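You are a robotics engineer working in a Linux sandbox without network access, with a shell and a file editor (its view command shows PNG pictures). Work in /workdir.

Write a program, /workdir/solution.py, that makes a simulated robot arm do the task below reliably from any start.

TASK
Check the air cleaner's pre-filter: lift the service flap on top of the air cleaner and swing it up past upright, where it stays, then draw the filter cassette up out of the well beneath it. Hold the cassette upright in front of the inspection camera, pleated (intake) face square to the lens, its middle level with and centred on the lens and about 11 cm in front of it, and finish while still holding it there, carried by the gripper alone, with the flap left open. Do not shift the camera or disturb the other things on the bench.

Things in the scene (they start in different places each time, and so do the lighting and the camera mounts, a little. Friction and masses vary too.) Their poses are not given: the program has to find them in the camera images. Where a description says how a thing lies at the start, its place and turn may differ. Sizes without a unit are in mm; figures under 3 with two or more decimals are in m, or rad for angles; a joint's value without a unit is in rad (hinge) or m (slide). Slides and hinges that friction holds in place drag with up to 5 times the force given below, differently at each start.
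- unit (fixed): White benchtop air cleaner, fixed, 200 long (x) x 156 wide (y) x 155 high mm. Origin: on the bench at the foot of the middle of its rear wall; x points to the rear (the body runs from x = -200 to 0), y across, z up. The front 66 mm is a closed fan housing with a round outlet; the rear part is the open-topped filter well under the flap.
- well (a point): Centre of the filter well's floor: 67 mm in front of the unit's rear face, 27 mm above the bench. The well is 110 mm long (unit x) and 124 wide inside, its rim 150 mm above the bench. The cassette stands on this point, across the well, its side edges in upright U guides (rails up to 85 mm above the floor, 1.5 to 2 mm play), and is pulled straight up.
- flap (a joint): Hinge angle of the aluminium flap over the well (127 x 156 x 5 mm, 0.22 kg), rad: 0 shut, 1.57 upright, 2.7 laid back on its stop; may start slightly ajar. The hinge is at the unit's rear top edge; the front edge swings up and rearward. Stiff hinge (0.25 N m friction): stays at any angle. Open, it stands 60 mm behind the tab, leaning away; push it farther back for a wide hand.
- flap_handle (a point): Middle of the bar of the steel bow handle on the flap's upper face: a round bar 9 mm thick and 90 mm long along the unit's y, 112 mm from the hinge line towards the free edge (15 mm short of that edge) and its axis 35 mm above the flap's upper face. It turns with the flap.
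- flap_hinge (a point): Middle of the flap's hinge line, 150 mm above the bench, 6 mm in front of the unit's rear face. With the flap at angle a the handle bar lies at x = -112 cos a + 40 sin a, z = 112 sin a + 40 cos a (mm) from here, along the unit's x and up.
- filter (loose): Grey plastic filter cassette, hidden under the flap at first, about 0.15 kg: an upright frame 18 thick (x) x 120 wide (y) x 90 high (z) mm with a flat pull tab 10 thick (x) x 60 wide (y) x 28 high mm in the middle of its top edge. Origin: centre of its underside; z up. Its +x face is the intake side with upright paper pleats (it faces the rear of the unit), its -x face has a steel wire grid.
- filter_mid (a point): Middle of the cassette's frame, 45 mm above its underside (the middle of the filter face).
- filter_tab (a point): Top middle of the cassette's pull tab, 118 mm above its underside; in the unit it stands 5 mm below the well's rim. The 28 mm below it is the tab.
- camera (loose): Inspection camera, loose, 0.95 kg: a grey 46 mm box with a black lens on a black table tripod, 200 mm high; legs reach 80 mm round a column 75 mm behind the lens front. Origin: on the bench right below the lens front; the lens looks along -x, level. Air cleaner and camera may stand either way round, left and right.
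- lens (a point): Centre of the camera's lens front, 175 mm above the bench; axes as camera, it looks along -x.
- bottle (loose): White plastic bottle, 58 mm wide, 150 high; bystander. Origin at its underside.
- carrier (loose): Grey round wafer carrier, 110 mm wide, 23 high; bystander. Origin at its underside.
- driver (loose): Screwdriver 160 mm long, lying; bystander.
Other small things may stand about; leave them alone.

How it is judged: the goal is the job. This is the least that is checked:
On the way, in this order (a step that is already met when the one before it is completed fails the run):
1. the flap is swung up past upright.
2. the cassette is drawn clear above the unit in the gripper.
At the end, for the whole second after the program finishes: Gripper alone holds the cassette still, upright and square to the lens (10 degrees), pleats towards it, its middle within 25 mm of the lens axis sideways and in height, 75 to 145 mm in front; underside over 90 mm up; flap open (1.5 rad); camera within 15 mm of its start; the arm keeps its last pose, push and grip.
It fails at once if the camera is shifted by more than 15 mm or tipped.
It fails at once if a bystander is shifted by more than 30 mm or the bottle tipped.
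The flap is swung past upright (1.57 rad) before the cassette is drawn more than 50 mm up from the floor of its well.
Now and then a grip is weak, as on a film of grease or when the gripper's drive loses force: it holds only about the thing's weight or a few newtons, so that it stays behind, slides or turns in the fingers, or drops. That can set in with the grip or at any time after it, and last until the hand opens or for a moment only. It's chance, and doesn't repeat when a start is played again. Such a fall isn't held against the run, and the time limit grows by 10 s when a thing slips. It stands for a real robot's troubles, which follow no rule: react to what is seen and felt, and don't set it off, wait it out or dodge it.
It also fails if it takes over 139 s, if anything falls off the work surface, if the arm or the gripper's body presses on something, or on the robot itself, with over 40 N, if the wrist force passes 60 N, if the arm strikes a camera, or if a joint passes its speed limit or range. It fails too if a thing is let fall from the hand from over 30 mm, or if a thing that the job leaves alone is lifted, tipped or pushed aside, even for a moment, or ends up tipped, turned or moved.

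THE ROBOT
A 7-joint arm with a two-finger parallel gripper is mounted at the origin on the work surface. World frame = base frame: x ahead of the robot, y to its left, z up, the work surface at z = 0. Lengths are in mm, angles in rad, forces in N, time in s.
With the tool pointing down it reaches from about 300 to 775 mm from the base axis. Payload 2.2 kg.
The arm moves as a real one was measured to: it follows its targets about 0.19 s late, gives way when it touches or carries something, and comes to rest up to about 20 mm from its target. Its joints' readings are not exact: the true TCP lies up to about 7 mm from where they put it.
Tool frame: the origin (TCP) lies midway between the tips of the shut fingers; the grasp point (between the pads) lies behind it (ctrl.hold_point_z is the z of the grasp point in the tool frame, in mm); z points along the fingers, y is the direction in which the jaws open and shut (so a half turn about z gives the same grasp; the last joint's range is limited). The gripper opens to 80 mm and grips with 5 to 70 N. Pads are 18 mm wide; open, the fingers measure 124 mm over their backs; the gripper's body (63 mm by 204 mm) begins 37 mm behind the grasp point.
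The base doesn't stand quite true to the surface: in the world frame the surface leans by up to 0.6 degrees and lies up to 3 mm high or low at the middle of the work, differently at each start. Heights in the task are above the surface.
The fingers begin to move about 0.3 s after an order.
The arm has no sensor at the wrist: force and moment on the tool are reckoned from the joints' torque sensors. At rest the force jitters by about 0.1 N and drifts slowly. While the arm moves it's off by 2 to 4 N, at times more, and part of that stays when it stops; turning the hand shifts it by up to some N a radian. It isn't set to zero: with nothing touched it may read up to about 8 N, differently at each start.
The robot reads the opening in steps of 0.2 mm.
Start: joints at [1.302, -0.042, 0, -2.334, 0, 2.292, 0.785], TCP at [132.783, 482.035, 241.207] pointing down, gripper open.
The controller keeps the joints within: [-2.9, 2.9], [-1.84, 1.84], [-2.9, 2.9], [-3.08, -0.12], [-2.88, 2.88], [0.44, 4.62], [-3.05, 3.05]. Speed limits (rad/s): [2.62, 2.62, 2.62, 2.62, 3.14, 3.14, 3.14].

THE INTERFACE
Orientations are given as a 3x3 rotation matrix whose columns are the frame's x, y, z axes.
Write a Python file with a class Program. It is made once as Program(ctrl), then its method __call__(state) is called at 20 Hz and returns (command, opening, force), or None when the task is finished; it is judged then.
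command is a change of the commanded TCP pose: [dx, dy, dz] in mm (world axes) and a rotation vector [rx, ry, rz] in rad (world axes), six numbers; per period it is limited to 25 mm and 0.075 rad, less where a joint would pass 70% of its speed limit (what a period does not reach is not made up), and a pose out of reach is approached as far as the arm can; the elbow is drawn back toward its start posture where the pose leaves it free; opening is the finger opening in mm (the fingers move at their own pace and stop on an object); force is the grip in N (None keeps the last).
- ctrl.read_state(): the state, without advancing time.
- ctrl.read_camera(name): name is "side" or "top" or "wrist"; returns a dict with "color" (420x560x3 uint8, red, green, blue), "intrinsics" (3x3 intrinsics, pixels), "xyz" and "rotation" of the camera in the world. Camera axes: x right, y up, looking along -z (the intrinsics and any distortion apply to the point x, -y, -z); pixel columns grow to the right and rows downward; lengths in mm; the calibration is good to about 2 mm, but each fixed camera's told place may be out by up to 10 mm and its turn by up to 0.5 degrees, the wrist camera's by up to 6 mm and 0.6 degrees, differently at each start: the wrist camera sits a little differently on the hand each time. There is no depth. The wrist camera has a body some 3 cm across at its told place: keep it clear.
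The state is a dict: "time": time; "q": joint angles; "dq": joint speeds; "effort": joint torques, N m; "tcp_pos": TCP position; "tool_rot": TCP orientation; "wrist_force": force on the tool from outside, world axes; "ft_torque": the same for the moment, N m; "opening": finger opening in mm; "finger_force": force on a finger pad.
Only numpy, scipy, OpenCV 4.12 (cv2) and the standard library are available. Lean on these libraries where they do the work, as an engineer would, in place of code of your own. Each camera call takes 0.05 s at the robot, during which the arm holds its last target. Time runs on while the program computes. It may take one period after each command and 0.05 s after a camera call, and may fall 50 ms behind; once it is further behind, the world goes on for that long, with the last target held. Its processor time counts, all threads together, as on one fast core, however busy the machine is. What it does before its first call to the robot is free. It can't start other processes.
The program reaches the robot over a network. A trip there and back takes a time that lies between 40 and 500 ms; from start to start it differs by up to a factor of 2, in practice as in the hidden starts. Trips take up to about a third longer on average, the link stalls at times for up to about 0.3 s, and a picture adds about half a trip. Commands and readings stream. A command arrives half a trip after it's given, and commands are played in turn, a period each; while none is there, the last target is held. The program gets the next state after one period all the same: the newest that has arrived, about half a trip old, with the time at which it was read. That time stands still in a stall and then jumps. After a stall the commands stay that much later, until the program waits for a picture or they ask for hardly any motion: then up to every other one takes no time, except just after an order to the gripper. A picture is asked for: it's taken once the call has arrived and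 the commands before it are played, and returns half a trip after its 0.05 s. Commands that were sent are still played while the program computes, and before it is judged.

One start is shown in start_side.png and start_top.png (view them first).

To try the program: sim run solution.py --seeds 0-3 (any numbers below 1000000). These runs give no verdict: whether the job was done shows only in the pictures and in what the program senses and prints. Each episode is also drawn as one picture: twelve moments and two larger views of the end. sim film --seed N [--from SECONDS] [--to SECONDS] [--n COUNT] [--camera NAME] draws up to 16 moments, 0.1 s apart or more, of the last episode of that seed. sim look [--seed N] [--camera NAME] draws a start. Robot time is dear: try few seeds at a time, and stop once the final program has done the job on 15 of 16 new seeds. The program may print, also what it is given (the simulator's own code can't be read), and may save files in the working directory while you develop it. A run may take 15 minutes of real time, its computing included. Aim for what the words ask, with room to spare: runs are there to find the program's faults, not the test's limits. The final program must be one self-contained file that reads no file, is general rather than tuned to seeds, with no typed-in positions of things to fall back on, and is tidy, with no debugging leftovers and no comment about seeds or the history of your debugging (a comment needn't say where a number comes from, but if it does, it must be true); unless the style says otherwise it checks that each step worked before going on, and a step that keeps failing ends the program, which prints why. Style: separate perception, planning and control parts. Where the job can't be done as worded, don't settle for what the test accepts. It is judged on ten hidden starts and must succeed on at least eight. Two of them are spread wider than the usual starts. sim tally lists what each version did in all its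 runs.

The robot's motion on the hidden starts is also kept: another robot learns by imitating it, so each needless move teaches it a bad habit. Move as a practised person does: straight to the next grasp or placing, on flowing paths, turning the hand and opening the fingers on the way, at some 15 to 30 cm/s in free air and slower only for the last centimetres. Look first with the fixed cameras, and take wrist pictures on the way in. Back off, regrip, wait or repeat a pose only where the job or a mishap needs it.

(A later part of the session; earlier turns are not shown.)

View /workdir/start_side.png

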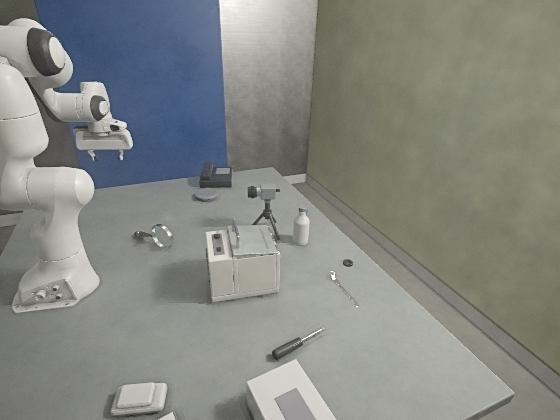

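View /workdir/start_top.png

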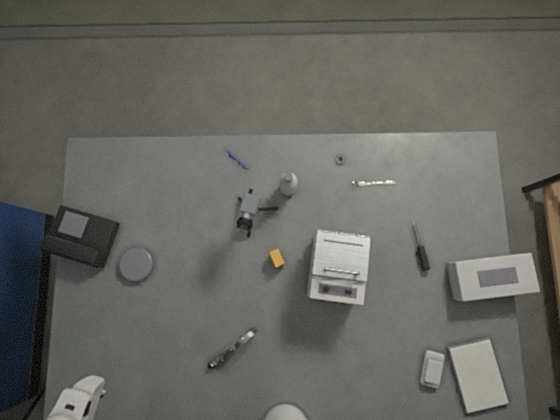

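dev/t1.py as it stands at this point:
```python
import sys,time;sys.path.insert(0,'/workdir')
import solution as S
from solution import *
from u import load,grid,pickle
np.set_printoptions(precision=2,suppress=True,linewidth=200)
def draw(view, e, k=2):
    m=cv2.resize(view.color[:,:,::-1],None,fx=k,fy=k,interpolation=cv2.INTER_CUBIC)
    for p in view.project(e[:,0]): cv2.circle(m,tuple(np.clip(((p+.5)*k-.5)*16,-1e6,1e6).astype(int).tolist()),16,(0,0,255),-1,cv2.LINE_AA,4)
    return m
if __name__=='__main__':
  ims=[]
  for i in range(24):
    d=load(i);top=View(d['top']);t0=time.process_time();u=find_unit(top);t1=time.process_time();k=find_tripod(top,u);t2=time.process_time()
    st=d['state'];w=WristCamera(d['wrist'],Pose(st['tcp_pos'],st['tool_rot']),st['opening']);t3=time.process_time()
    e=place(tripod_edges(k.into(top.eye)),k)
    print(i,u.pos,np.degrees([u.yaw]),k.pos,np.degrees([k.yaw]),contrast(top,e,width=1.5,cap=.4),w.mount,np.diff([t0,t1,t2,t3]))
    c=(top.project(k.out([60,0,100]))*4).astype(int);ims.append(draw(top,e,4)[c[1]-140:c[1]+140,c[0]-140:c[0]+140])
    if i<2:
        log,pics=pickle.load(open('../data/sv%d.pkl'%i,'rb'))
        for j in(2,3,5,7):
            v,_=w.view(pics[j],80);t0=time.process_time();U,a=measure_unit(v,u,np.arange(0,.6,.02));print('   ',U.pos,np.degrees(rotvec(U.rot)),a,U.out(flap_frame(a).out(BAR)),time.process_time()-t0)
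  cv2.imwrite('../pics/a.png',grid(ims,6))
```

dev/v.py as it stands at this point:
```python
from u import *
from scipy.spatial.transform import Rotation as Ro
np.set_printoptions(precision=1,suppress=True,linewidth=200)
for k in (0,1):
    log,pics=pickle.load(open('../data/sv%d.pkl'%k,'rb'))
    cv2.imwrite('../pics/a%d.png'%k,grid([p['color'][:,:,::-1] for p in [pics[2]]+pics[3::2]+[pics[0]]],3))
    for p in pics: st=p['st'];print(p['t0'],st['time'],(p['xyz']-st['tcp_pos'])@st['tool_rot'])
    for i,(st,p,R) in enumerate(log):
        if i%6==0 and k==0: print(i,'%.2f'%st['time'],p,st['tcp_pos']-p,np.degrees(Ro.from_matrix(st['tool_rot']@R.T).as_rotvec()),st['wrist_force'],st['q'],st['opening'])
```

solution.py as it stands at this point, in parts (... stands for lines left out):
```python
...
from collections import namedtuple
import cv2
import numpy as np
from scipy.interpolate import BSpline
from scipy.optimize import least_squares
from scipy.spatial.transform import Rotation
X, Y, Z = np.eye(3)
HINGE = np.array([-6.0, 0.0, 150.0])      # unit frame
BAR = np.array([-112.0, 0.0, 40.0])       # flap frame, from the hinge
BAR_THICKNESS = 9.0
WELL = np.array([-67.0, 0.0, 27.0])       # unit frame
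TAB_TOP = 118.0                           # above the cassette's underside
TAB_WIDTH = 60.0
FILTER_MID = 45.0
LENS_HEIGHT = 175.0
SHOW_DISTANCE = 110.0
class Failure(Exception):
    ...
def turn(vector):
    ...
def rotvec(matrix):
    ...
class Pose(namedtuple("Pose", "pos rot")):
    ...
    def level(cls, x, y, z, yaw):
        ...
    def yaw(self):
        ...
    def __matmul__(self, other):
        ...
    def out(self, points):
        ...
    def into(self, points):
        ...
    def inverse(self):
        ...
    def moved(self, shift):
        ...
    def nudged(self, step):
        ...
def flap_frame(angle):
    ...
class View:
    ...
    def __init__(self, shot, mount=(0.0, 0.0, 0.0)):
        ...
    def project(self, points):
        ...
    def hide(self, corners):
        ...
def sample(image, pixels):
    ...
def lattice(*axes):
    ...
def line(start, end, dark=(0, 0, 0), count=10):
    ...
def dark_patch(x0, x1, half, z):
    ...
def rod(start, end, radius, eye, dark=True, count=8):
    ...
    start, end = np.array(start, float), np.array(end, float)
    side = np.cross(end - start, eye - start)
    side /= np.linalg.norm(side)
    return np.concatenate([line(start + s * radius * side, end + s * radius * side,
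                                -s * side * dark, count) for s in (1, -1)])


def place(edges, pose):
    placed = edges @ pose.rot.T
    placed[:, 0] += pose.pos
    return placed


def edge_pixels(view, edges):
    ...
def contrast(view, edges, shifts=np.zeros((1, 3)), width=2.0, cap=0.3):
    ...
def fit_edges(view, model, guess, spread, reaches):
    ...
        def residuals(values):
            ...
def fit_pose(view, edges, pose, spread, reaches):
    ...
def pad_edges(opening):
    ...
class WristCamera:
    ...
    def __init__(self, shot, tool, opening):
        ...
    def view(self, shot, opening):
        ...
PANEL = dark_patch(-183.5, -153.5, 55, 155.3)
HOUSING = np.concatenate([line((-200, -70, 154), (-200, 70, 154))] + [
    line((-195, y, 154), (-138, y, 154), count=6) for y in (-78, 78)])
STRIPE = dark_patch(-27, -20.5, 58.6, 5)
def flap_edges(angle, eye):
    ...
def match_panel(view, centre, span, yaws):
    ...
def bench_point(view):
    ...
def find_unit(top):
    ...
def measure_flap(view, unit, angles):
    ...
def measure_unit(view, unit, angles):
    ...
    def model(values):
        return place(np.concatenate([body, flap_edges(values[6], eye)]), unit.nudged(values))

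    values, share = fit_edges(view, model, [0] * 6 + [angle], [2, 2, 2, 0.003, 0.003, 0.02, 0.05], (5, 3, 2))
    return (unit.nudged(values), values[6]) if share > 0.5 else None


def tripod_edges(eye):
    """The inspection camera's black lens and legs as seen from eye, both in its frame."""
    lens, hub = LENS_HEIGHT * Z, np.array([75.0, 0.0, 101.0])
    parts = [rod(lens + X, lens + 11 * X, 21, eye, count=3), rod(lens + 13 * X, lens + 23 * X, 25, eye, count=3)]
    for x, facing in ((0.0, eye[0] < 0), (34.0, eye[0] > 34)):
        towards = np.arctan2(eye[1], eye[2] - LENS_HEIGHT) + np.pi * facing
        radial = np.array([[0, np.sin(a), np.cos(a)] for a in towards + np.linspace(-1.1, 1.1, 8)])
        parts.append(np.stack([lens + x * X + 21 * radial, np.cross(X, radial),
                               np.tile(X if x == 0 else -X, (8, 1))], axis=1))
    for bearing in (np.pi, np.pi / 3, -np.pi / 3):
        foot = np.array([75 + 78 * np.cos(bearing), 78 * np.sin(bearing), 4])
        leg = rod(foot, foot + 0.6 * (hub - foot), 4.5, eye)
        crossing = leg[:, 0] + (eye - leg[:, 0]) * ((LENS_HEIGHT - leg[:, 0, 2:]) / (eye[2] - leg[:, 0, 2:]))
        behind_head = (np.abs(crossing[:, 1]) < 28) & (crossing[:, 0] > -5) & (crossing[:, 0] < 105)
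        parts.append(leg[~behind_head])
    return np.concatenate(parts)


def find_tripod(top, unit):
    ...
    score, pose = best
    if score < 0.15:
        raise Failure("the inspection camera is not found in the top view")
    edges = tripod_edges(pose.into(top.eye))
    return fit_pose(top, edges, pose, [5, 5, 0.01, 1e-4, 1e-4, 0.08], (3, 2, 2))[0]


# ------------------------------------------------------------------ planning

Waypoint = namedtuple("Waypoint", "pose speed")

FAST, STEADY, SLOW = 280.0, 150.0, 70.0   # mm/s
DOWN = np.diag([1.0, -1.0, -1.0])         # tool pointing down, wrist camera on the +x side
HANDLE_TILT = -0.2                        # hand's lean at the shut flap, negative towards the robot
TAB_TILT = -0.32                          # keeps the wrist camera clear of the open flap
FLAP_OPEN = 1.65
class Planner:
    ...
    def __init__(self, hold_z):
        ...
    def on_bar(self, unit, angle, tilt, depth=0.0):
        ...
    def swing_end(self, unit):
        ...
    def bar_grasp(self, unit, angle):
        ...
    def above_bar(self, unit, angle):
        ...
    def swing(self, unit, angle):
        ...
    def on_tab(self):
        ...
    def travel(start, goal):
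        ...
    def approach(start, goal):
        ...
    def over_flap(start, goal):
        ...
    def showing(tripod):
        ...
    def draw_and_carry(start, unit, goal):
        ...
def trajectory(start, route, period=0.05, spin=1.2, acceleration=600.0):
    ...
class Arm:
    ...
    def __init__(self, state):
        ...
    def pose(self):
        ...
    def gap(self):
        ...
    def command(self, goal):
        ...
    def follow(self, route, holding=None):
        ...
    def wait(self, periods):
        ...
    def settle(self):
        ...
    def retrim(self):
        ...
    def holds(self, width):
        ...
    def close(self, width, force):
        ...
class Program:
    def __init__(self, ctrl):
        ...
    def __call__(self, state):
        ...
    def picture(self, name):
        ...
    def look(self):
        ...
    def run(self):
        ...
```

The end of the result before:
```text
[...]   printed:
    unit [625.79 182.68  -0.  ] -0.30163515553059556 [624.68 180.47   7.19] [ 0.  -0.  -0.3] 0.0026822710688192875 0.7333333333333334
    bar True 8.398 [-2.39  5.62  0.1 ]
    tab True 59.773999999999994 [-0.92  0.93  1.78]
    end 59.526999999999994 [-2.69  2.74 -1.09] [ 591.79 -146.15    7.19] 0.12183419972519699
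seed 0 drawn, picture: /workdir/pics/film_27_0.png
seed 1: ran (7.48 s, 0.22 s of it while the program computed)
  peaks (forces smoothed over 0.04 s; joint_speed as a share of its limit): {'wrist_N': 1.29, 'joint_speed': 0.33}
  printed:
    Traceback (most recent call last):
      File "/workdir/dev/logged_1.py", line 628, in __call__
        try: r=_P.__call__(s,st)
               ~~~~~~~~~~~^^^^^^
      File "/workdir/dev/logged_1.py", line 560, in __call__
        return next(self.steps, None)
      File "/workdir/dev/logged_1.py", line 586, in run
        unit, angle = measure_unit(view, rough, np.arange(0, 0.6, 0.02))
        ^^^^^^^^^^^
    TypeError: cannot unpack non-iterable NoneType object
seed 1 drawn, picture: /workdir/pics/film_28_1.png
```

```bash
cd /workdir/dev; cat > v.py <<'E'
import sys
from t1 import *
k=sys.argv[1];log,pics=pickle.load(open('../data/r%s.pkl'%k,'rb'))
step=int(sys.argv[2]) if len(sys.argv)>2 else 0
if step:
  for i,(st,g,s,o) in enumerate(log):
    if i%step==0: print(i,'%.2f'%st['time'],g[0].round(0),st['tcp_pos'].round(0),(st['wrist_force']-log[0][0]['wrist_force']).round(1),'%.1f %.1f %d'%(st['opening'],st['finger_force'],o),abs(st['dq']).max().round(2))
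cv2.imwrite('../pics/a.png',grid([p['color'][:,:,::-1] for p in pics[2:]],3))
E
python3 v.py 1; cp ../pics/a.png ../pics/b.png;  python3 v.py 0 4
```

View /workdir/pics/a.png

View /workdir/pics/b.png

View /workdir/pics/film_27_0.png

```text
0 0.00 [133. 481. 239.] [133. 482. 239.] [0. 0. 0.] 80.5 0.0 44 0.0
4 1.81 [145. 473. 248.] [133. 482. 239.] [ 0.1  0.  -0. ] 80.5 0.0 44 0.0
8 2.02 [175. 452. 266.] [133. 482. 239.] [0.1 0.  0. ] 80.5 0.0 44 0.0
12 2.23 [216. 423. 286.] [133. 482. 239.] [ 0.   0.1 -0.1] 80.5 0.0 44 0.0
16 2.40 [260. 393. 300.] [134. 481. 239.] [-0.7  0.3 -0.4] 80.5 0.0 44 0.05
20 2.65 [304. 361. 307.] [156. 473. 247.] [-0.6  0.8 -1.5] 59.8 0.0 44 0.2
24 2.80 [349. 330. 309.] [181. 460. 262.] [-0.5  0.3 -1. ] 46.2 0.0 44 0.23
28 3.05 [394. 298. 306.] [227. 430. 284.] [ 0.5  1.3 -1.3] 44.0 0.0 44 0.36
32 3.25 [438. 267. 299.] [273. 398. 298.] [-0.2  0.1  0.3] 44.0 0.0 44 0.4
36 3.40 [478. 239. 287.] [307. 372. 304.] [-1.5  0.6  0.1] 44.0 0.0 44 0.41
40 3.61 [500. 224. 277.] [350. 334. 305.] [-1.4  0.7 -1.7] 44.0 0.0 44 0.42
44 3.83 [505. 220. 273.] [394. 294. 305.] [-0.8 -0.  -0.3] 44.0 0.0 44 0.46
48 4.97 [507. 219. 255.] [500. 218. 272.] [-0.8 -0.1 -1.2] 44.0 0.0 44 0.0
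52 5.16 [509. 217. 228.] [500. 218. 272.] [-0.9 -0.1 -1. ] 44.0 0.0 44 0.0
56 5.38 [512. 215. 206.] [500. 218. 272.] [-0.7 -0.1 -1. ] 44.0 0.0 44 0.0
60 5.57 [513. 214. 192.] [500. 219. 271.] [-1.  -0.3 -0.6] 44.0 0.0 44 0.1
64 5.77 [514. 214. 187.] [507. 220. 259.] [-0.5  0.2  0.4] 44.0 0.0 0 0.35
68 5.92 [514. 214. 187.] [511. 219. 238.] [ 0.1 -0.4 -0.5] 44.0 0.0 0 0.38
72 6.17 [514. 214. 187.] [516. 218. 208.] [ 0.   1.  -1.1] 44.0 0.0 0 0.22
76 6.38 [514. 214. 187.] [518. 217. 193.] [ 0.4  0.7 -0.9] 44.0 0.0 0 0.1
80 6.57 [514. 214. 187.] [519. 217. 189.] [ 0.1  0.6 -0.7] 44.0 0.0 0 0.07
84 6.78 [514. 214. 187.] [519. 217. 189.] [ 0.   0.7 -0.4] 31.6 0.0 0 0.06
88 6.97 [514. 214. 187.] [515. 219. 187.] [-14.8  -2.2   8.3] 12.6 6.1 0 0.09
92 7.17 [518. 213. 197.] [513. 220. 187.] [-5.2  0.6  3.4] 8.4 30.0 0 0.05
96 7.38 [532. 208. 222.] [513. 220. 187.] [-4.7  0.5  2.8] 8.4 30.0 0 0.05
100 7.55 [552. 202. 242.] [513. 220. 187.] [-4.8  0.5  3. ] 8.4 30.0 0 0.05
104 7.76 [577. 194. 257.] [513. 220. 187.] [-4.3  1.3  0.8] 8.4 30.0 0 0.06
108 7.97 [604. 186. 264.] [514. 220. 189.] [-5.4  3.5 -7.9] 8.4 30.0 0 0.39
112 8.15 [632. 177. 264.] [519. 217. 202.] [-10.    3.8  -7.3] 8.4 30.0 0 0.62
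116 8.32 [659. 169. 257.] [532. 213. 223.] [-8.   4.1 -5.9] 8.4 30.0 0 0.55
120 8.58 [683. 162. 243.] [563. 202. 252.] [-9.3  4.3 -2.9] 8.4 30.0 0 0.65
124 8.78 [692. 159. 236.] [587. 194. 263.] [-9.4  3.8 -0.2] 8.4 30.0 0 0.73
128 8.97 [692. 159. 236.] [614. 186. 269.] [-10.    2.7   3.1] 8.4 30.0 22 0.8
132 9.18 [692. 159. 236.] [645. 176. 266.] [-8.3  2.6  6.2] 8.4 30.0 22 0.85
136 9.36 [692. 159. 239.] [669. 169. 258.] [-4.8  2.4  7.7] 8.4 30.0 22 0.72
140 9.55 [695. 158. 261.] [685. 164. 248.] [-4.8  0.2  6.7] 8.4 30.0 22 0.27
144 9.78 [697. 158. 296.] [690. 163. 244.] [-0.9 -0.9  0.2] 16.1 0.0 22 0.11
148 9.93 [679. 163. 308.] [691. 163. 237.] [-0.7 -0.9  0.6] 21.7 0.0 22 0.07
152 10.15 [656. 170. 310.] [694. 164. 238.] [-2.8 -0.4 -1.2] 22.0 1.0 22 0.09
156 10.37 [630. 178. 308.] [698. 165. 256.] [-0.9 -0.4 -0.7] 22.0 0.0 22 0.31
160 10.58 [605. 186. 302.] [706. 163. 292.] [0.6 0.3 0.2] 22.0 0.0 22 0.97
164 10.75 [583. 193. 284.] [702. 167. 309.] [ 1.4 -0.7  0.9] 22.0 0.0 22 1.13
168 10.97 [566. 198. 248.] [681. 181. 311.] [ 2.7 -0.5 -0.3] 22.0 0.0 22 1.25
172 11.18 [563. 199. 219.] [653. 191. 307.] [ 2.1 -2.2 -0.4] 22.0 0.0 22 1.45
176 11.38 [563. 199. 213.] [625. 197. 299.] [ 2.  -2.8  0.7] 22.0 0.0 76 1.64
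180 12.44 [563. 199. 213.] [569. 202. 213.] [ 3.4 -4.3  0.4] 22.0 0.0 76 0.0
184 12.64 [563. 199. 213.] [569. 202. 213.] [ 3.5 -4.4  0.5] 22.0 0.0 76 0.0
188 12.86 [563. 199. 213.] [569. 202. 213.] [ 3.5 -4.4  0.3] 22.0 0.0 76 0.0
192 13.03 [563. 199. 213.] [569. 202. 213.] [ 3.5 -4.4  0.4] 22.0 0.0 76 0.0
196 13.26 [563. 199. 212.] [569. 202. 213.] [ 3.6 -4.5  0.4] 36.8 0.0 76 0.01
200 14.28 [563. 199. 195.] [569. 202. 214.] [ 3.3 -4.4  0.5] 76.1 0.0 76 0.0
204 14.48 [563. 199. 168.] [569. 202. 214.] [ 3.3 -4.4  0.4] 76.1 0.0 76 0.0
208 14.65 [563. 199. 148.] [569. 202. 214.] [ 3.3 -4.5  0.4] 76.1 0.0 76 0.02
212 14.89 [563. 199. 135.] [568. 201. 211.] [ 3.9 -4.8  1.7] 76.1 0.0 76 0.18
216 15.05 [563. 199. 133.] [565. 202. 196.] [ 2.9 -4.9  2.1] 76.1 0.0 0 0.31
220 15.28 [563. 199. 133.] [563. 199. 164.] [ 2.5 -5.3  1.3] 76.1 0.0 0 0.27
224 15.47 [563. 199. 133.] [562. 198. 145.] [ 2.2 -5.3  0.5] 76.1 0.0 0 0.15
228 15.68 [563. 199. 133.] [562. 198. 135.] [ 3.2 -5.4  0.5] 76.1 0.0 0 0.06
232 15.89 [563. 199. 133.] [562. 198. 134.] [ 3.2 -5.   0.8] 73.9 0.0 0 0.02
236 16.07 [563. 199. 134.] [562. 200. 135.] [ 3.3 -4.3 -0.8] 59.8 39.9 0 0.04
240 17.05 [563. 199. 146.] [562. 200. 134.] [ 3.  -4.1 -0. ] 59.5 39.9 0 0.0
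244 17.26 [563. 199. 162.] [562. 200. 134.] [ 3.  -4.1  0. ] 59.5 39.9 0 0.0
248 17.44 [563. 199. 179.] [562. 200. 134.] [ 2.9 -4.1 -0. ] 59.5 39.9 0 0.0
252 17.59 [563. 199. 199.] [562. 200. 134.] [ 2.9 -4.1 -0.2] 59.5 39.9 0 0.0
256 17.84 [563. 199. 222.] [564. 200. 138.] [ 2.6 -4.2 -2.5] 59.5 39.9 0 0.08
260 18.04 [563. 199. 249.] [564. 200. 150.] [ 2.1 -3.8 -2.3] 59.5 39.9 0 0.16
264 18.26 [563. 199. 278.] [564. 200. 168.] [ 0.7 -4.3 -2.8] 59.5 39.9 0 0.21
268 18.41 [558. 186. 304.] [563. 200. 183.] [ 1.6 -5.2 -2.5] 59.5 39.9 0 0.24
272 18.66 [547. 156. 312.] [563. 200. 214.] [ 1.5 -4.4 -2.4] 59.5 39.9 0 0.3
276 18.82 [533. 118. 312.] [565. 200. 238.] [ 2.2 -4.9 -2.2] 59.5 39.9 0 0.34
280 19.06 [519.  75. 309.] [566. 200. 273.] [ 4.1 -5.2 -1.8] 59.5 39.9 0 0.3
284 19.23 [507.  25. 306.] [564. 191. 295.] [ 3.5 -2.9 -0.8] 59.5 39.9 0 0.36
288 19.43 [498. -28. 302.] [559. 160. 307.] [ 3.1 -3.5 -1.3] 59.5 39.9 0 0.5
292 19.66 [492. -83. 296.] [542. 114. 306.] [ 3.  -2.2 -0.2] 59.5 39.9 0 0.64
296 19.82 [ 488. -132.  281.] [531.  78. 304.] [ 2.7 -3.8 -0.8] 59.5 39.9 0 0.8
300 20.05 [ 486. -156.  254.] [515.  18. 300.] [ 2.8 -2.4 -0.7] 59.5 39.9 0 1.03
304 20.27 [ 485. -159.  237.] [503. -42. 296.] [ 2.9 -3.4 -2. ] 59.5 39.9 0 1.19
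308 20.43 [ 485. -159.  236.] [495. -87. 292.] [ 4.2 -4.1 -1.4] 59.5 39.9 0 1.25
312 20.65 [ 485. -159.  236.] [ 485. -136.  280.] [ 3.8 -4.  -0.9] 59.5 39.9 0 1.07
316 20.85 [ 485. -159.  236.] [ 480. -156.  255.] [ 2.5 -4.2 -0.3] 59.5 39.9 0 0.53
320 21.05 [ 485. -159.  236.] [ 481. -158.  236.] [ 2.4 -3.3 -1.4] 59.5 39.9 0 0.16
324 21.27 [ 485. -159.  236.] [ 482. -156.  233.] [ 2.4 -2.8 -0.5] 59.5 39.9 0 0.16
328 21.46 [ 485. -159.  236.] [ 482. -156.  234.] [ 2.3 -2.4 -0.9] 59.5 39.9 0 0.16
332 21.66 [ 485. -159.  236.] [ 483. -157.  235.] [ 2.5 -2.4 -1.2] 59.5 39.9 0 0.15
336 21.80 [ 485. -159.  236.] [ 483. -156.  235.] [ 2.6 -2.3 -1.2] 59.5 39.9 0 0.15
340 22.06 [ 485. -159.  236.] [ 483. -156.  235.] [ 2.5 -2.3 -1. ] 59.5 39.9 0 0.13
344 22.15 [ 485. -159.  236.] [ 483. -156.  235.] [ 2.4 -2.3 -1.1] 59.5 39.9 0 0.13
348 22.46 [ 485. -159.  236.] [ 483. -156.  235.] [ 2.6 -2.2 -1.1] 59.5 39.9 0 0.12
352 22.64 [ 485. -159.  236.] [ 483. -156.  235.] [ 2.6 -2.3 -1.1] 59.5 39.9 0 0.07
356 22.86 [ 485. -159.  236.] [ 483. -156.  235.] [ 2.7 -2.2 -1.1] 59.5 39.9 0 0.09
360 23.02 [ 485. -159.  236.] [ 483. -156.  235.] [ 2.6 -2.3 -1. ] 59.5 39.9 0 0.1
364 23.24 [ 485. -159.  236.] [ 483. -156.  235.] [ 2.5 -2.4 -1.1] 59.5 39.9 0 0.09
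```

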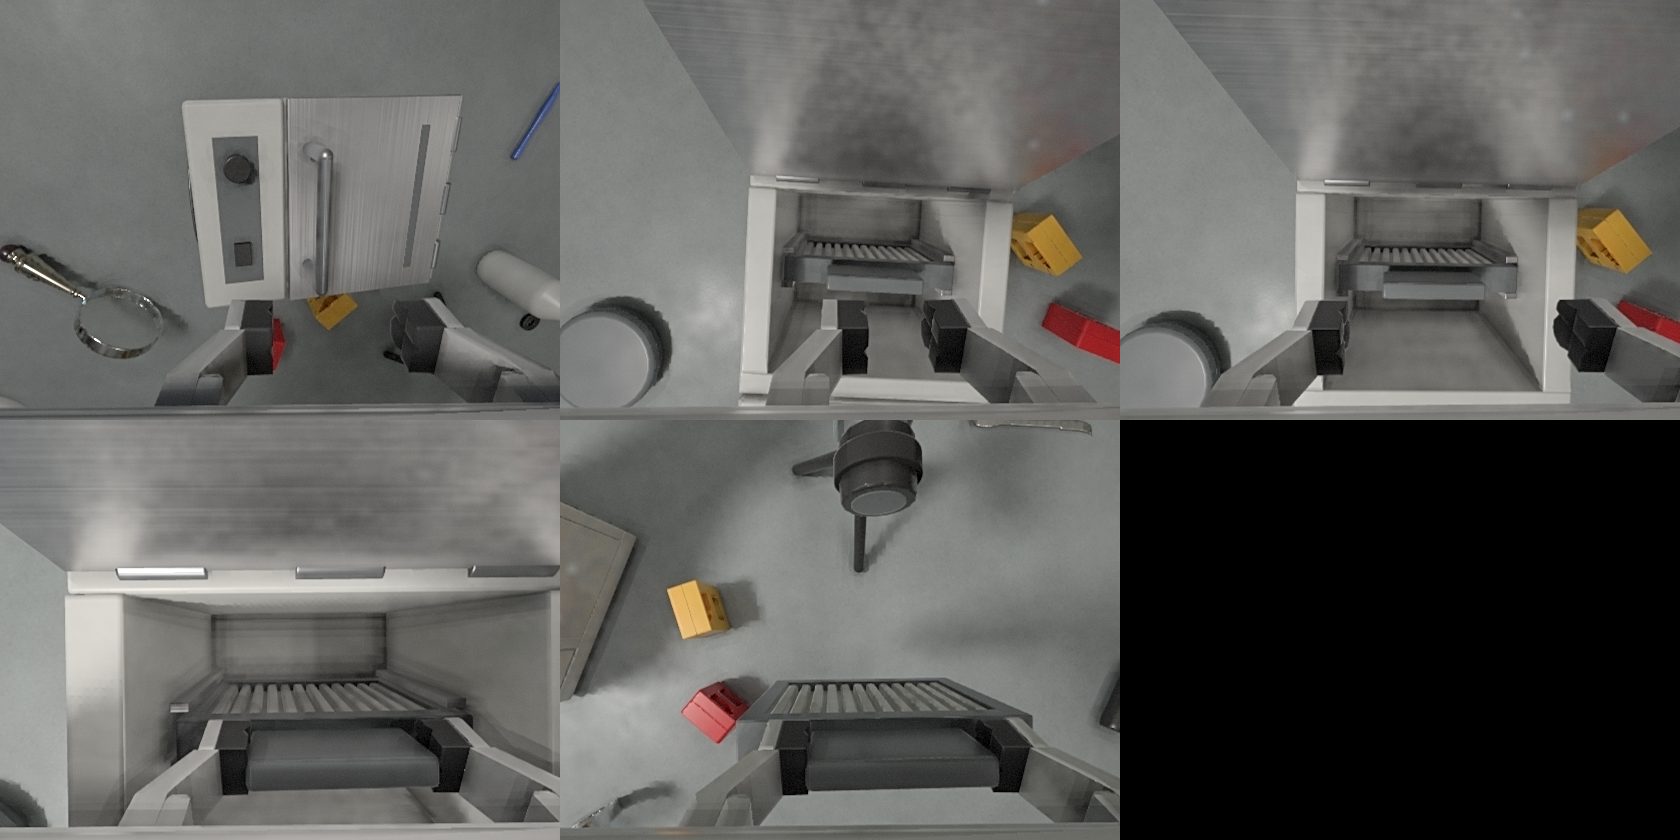

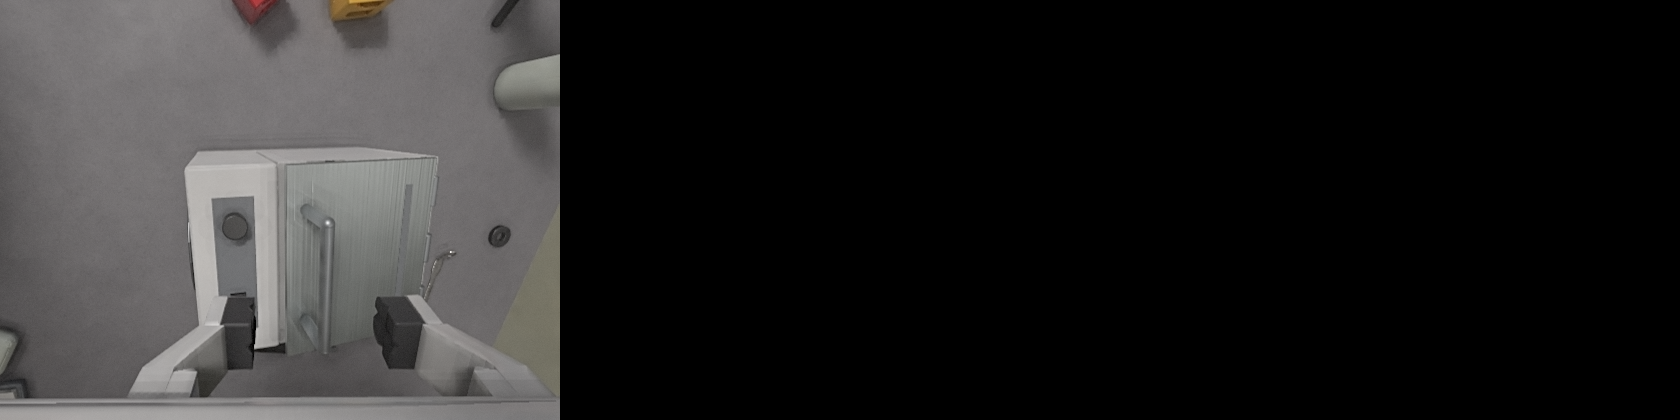

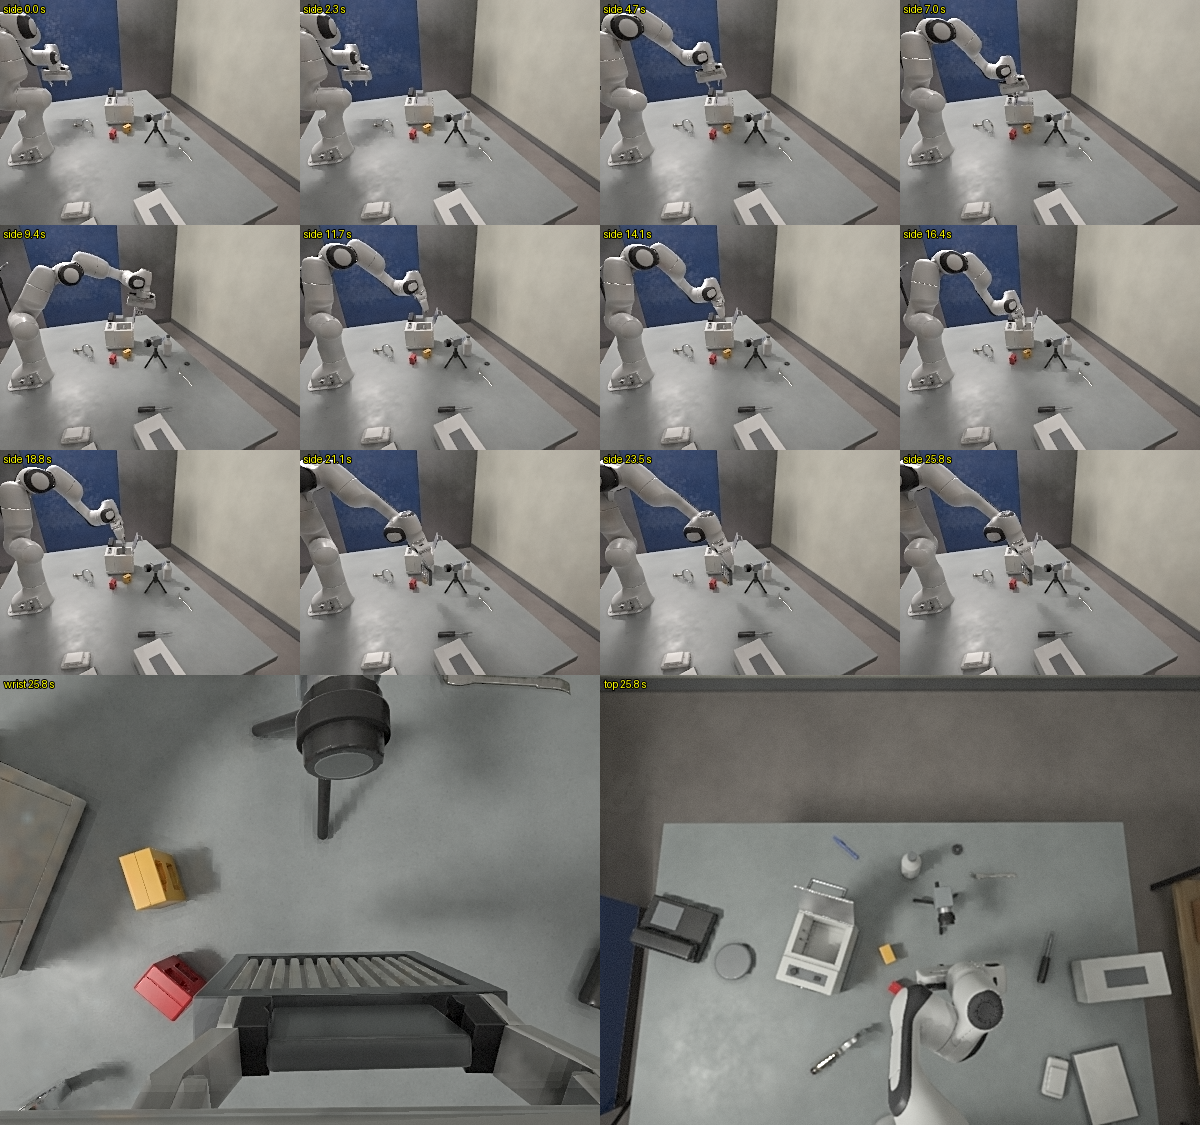

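```bash
cd /workdir; python3 - <<'E'
s=open('solution.py').read()
s=s.replace('''def place(edges, pose):''','''def box_edges(box, eye, spacing=8.0):
    """Edges of a dark box (low corner, high corner) that face eye."""
    box = np.array(box, float)
    facing = np.array([eye < box[0], eye > box[1]])
    parts = [np.empty((0, 3, 3))]
    for along, a, b in ((0, 1, 2), (1, 2, 0), (2, 0, 1)):
        for i, j in ((0, 0), (0, 1), (1, 0), (1, 1)):
            if facing[i, a] or facing[j, b]:
                ends = box.copy()
                ends[:, a], ends[:, b] = box[i, a], box[j, b]
                dark = np.zeros(3)
                if facing[i, a] != facing[j, b]:
                    dark[[a, b]] = 1 - 2 * i, 1 - 2 * j
                parts.append(line(*ends, dark, max(3, int(np.ptp(box[:, along]) / spacing))))
    return np.concatenate(parts)


def blocked(points, eye, box):
    """Whether the box (low corner, high corner) lies between each point and eye."""
    crossings = (np.array(box, float)[:, None] - points) / (eye - points + 1e-9)
    enter, leave = crossings.min(axis=0).max(axis=1), crossings.max(axis=0).min(axis=1)
    return (enter < leave - 1e-4) & (leave > 1e-4) & (enter < 1)


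def place(edges, pose):''')
s=s.replace('''        crossing = leg[:, 0] + (eye - leg[:, 0]) * ((LENS_HEIGHT - leg[:, 0, 2:]) / (eye[2] - leg[:, 0, 2:]))
        behind_head = (np.abs(crossing[:, 1]) < 28) & (crossing[:, 0] > -5) & (crossing[:, 0] < 105)
        parts.append(leg[~behind_head])
''','''        parts.append(leg[~blocked(leg[:, 0], eye, ((0, -25, 155), (102, 25, 198)))])
''')
s=s.replace('''def tripod_edges(eye):''','''RIM = np.concatenate(
    [line((-115, 78 * s, 150), (-15, 78 * s, 150), s * Y, 14) for s in (-1, 1)]
    + [line((-115, 62 * s, 150), (-15, 62 * s, 150), count=14) for s in (-1, 1)]
    + [line((-12, -58, 150), (-12, 58, 150), count=12)])
FRAME = ((-9, -60, 0), (9, 60, 90))
TAB = ((-5, -30, 90), (5, 30, TAB_TOP))


def cassette_edges(eye):
    """The cassette as seen from eye, both in its frame."""
    frame, tab = box_edges(FRAME, eye), box_edges(TAB, eye, 4.0)
    tab = tab[(tab[:, 0, 2] > 90.5) & ~blocked(tab[:, 0], eye, FRAME)]
    return np.concatenate([frame[~blocked(frame[:, 0], eye, TAB)], tab])


def fit_cassette(view, guess, shifts, spread, lowest=0.0):
    """The cassette near guess, leaving out its edges below the height lowest; also the share that fits."""
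    edges = cassette_edges(guess.into(view.eye))
    edges = edges[edges[:, 0, 2] >= lowest]
    shifts = shifts @ guess.rot.T
    start = guess.moved(shifts[contrast(view, place(edges, guess), shifts, cap=0.2).argmax()])
    return fit_pose(view, edges, start, spread, (4, 3, 2))


def measure_well(view, unit):
    """Unit pose, flap angle and seated cassette (None if it isn't there) from above the well."""
    shifts = lattice((0,), np.arange(-9, 9.1), np.arange(-6, 6.1, 1.5)) @ unit.rot.T
    unit = unit.moved(shifts[contrast(view, place(RIM, unit), shifts, cap=0.2).argmax()])
    unit, _ = fit_pose(view, RIM, unit, [1, 2, 2, 0.001, 0.001, 0.005], (3, 2))
    angle = measure_flap(view, unit, np.arange(1.2, 2.71, 0.01))
    shifts = lattice(np.arange(-8, 8.1, 0.5), (-2, 0, 2), (0,))
    cassette, share = fit_cassette(view, unit.nudged([*WELL, 0, 0, 0]), shifts,
                                   [2, 2, 0.3, 1e-4, 1e-4, 0.005], lowest=89)
    return unit, angle, cassette, share


def measure_hold(view, expected):
    """The cassette in the fingers, where it may have slid or swung about the tab."""
    pivot = Pose((TAB_TOP - 11) * Z, np.eye(3))
    shifts = lattice(np.arange(-8, 8.1), (0,), np.arange(-16, 6.1, 2))
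    best = (-1.0, None)
    for swing in np.arange(-0.3, 0.31, 0.03):
        pose = expected @ pivot.nudged([0, 0, 0, 0, swing, 0]) @ pivot.inverse()
        scores = contrast(view, place(cassette_edges(pose.into(view.eye)), pose), shifts @ pose.rot.T, cap=0.2)
        if scores.max() > best[0]:
            best = (scores.max(), pose.nudged([*shifts[scores.argmax()], 0, 0, 0]))
    return fit_cassette(view, best[1], np.zeros((1, 3)), [3, 1, 3, 0.01, 0.03, 0.02])


def tripod_edges(eye):''')
s=s.replace('''# ------------------------------------------------------------------ planning
''','''def measure_tripod(view, tripod):
    """The inspection camera from a close wrist view; also the share of its edges that fit."""
    shifts = lattice(np.arange(-20, 21, 2), np.arange(-20, 21, 2), np.arange(-9, 10, 3))
    edges = tripod_edges(tripod.into(view.eye))
    tripod = tripod.moved(shifts[contrast(view, place(edges, tripod), shifts, 3.0).argmax()])
    return fit_pose(view, tripod_edges(tripod.into(view.eye)), tripod, [3, 3, 2, 0.002, 0.002, 0.005], (6, 4, 3))


# ------------------------------------------------------------------ planning
''')
open('solution.py','w').write(s)
E
cd dev; cat > t4.py <<'E'
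from t1 import *
log,pics=pickle.load(open('../data/r0.pkl','rb'));st=log[0][0]
w=WristCamera(pics[0],Pose(st['tcp_pos'],st['tool_rot']),st['opening']);u=find_unit(View(pics[1]));k=find_tripod(View(pics[1]),u)
v,_=w.view(pics[2],44);U,a=measure_unit(v,u,np.arange(0,.6,.02));k=Pose.level(*U.pos,U.yaw)@u.inverse()@k
v,_=w.view(pics[4],76);t=time.process_time();U2,a,c,q=measure_well(v,U);print(U.into(U2.pos),a,U2.into(c.pos),q,time.process_time()-t)
A=draw(v,np.concatenate([place(RIM,U2),place(flap_edges(a,U2.into(v.eye)),U2),place(cassette_edges(c.into(v.eye)),c)]))
v,tool=w.view(pics[6],60);e=tool@Planner(-8.8).on_tab().inverse();t=time.process_time();c,q=measure_hold(v,e);print(e.into(c.out([0,0,107])),np.degrees(rotvec(c.rot)),q,time.process_time()-t)
t=time.process_time();k2,q=measure_tripod(v,k);print(k.into(k2.pos),k2.yaw-k.yaw,q,k2.into(c.out([0,0,45])),time.process_time()-t)
B=draw(v,np.concatenate([place(tripod_edges(k2.into(v.eye)),k2),place(cassette_edges(c.into(v.eye)),c)]))
cv2.imwrite('../pics/a.png',grid([A,B],1))
E
python3 t4.py
```

View /workdir/pics/a.png

```text
[-0.76  3.55  0.05] 1.8700000000000006 [-59.06   2.93  27.06] 0.7051282051282052 0.12129110399999998
[ -5.02   1.17 101.67] [ 0.47 -0.61  6.94] 0.7631578947368421 0.11597453200000007
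[ 2.65 -1.92 -7.19] -0.004330116478804991 0.8301886792452831 [-118.43    6.51  176.14] 0.057921354000000314
```

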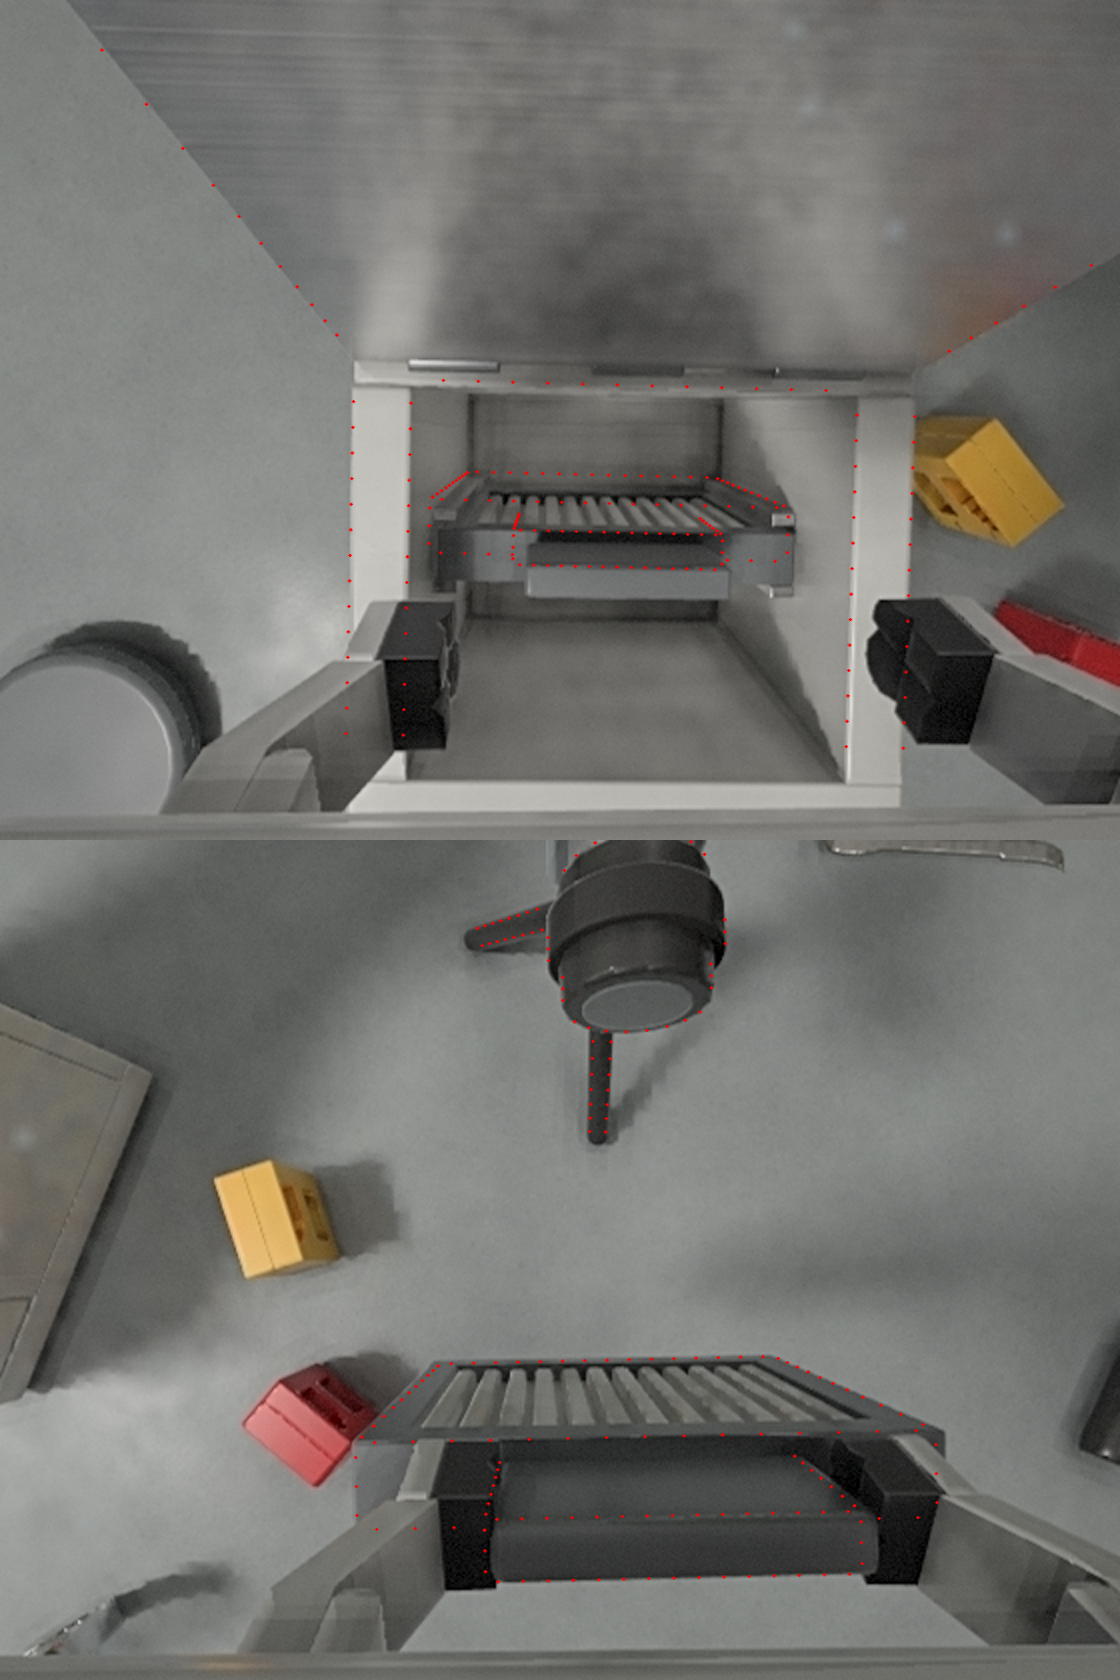

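```bash
cd /workdir; python3 - <<'E'
s=open('solution.py').read()
s=s.replace('''    """Edges of a dark box (low corner, high corner) that face eye."""''','''    """Edges of a box (low corner, high corner) that face eye."""''')
s=s.replace('''                dark = np.zeros(3)
                if facing[i, a] != facing[j, b]:
                    dark[[a, b]] = 1 - 2 * i, 1 - 2 * j
                parts.append(line(*ends, dark, max(3, int(np.ptp(box[:, along]) / spacing))))
''','''                parts.append(line(*ends, count=max(3, int(np.ptp(box[:, along]) / spacing))))
''')
s=s.replace('''    + [line((-12, -58, 150), (-12, 58, 150), count=12)])''','''    + [line((-122, -58, 150), (-122, 58, 150), X, 24)])''')
s=s.replace('''    return np.concatenate([frame[~blocked(frame[:, 0], eye, TAB)], tab])
''','''    parts = [frame[~blocked(frame[:, 0], eye, TAB)], tab]
    if abs(eye[0]) > 25:
        x = 9 * np.sign(eye[0])
        parts += [line((x, y, 9), (x, y, 81), y * Y / 52, 9) for y in (-52, 52)]
        parts += [line((x, -51, z), (x, 51, z), (z - 45) * Z / 37, 12) for z in (8, 82)]
    return np.concatenate(parts)
''')
s=s.replace("lattice((0,), np.arange(-9, 9.1), np.arange(-6, 6.1, 1.5))","lattice(np.arange(-6, 6.1), np.arange(-8, 8.1), np.arange(-6, 6.1, 2))").replace("RIM, unit, [1, 2, 2,","RIM, unit, [2, 2, 2,")
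s=s.replace("lattice(np.arange(-8, 8.1, 0.5), (-2, 0, 2), (0,))","lattice(np.arange(-3.5, 3.6, 0.5), (-2, 0, 2), (0,))")
open('solution.py','w').write(s)
E
cd dev; python3 t4.py
```

View /workdir/pics/a.png

```text
[-1.    3.55  0.02] 1.8700000000000006 [-68.4    0.08  26.86] 0.8974358974358975 0.13822982099999992
[-7.56 -0.31 96.84] [ 1.45 -0.91  6.4 ] 0.6521739130434783 0.13066670700000005
[ 2.65 -1.92 -7.19] -0.004330116478804991 0.8301886792452831 [-120.6     6.14  171.32] 0.05994353600000002
```

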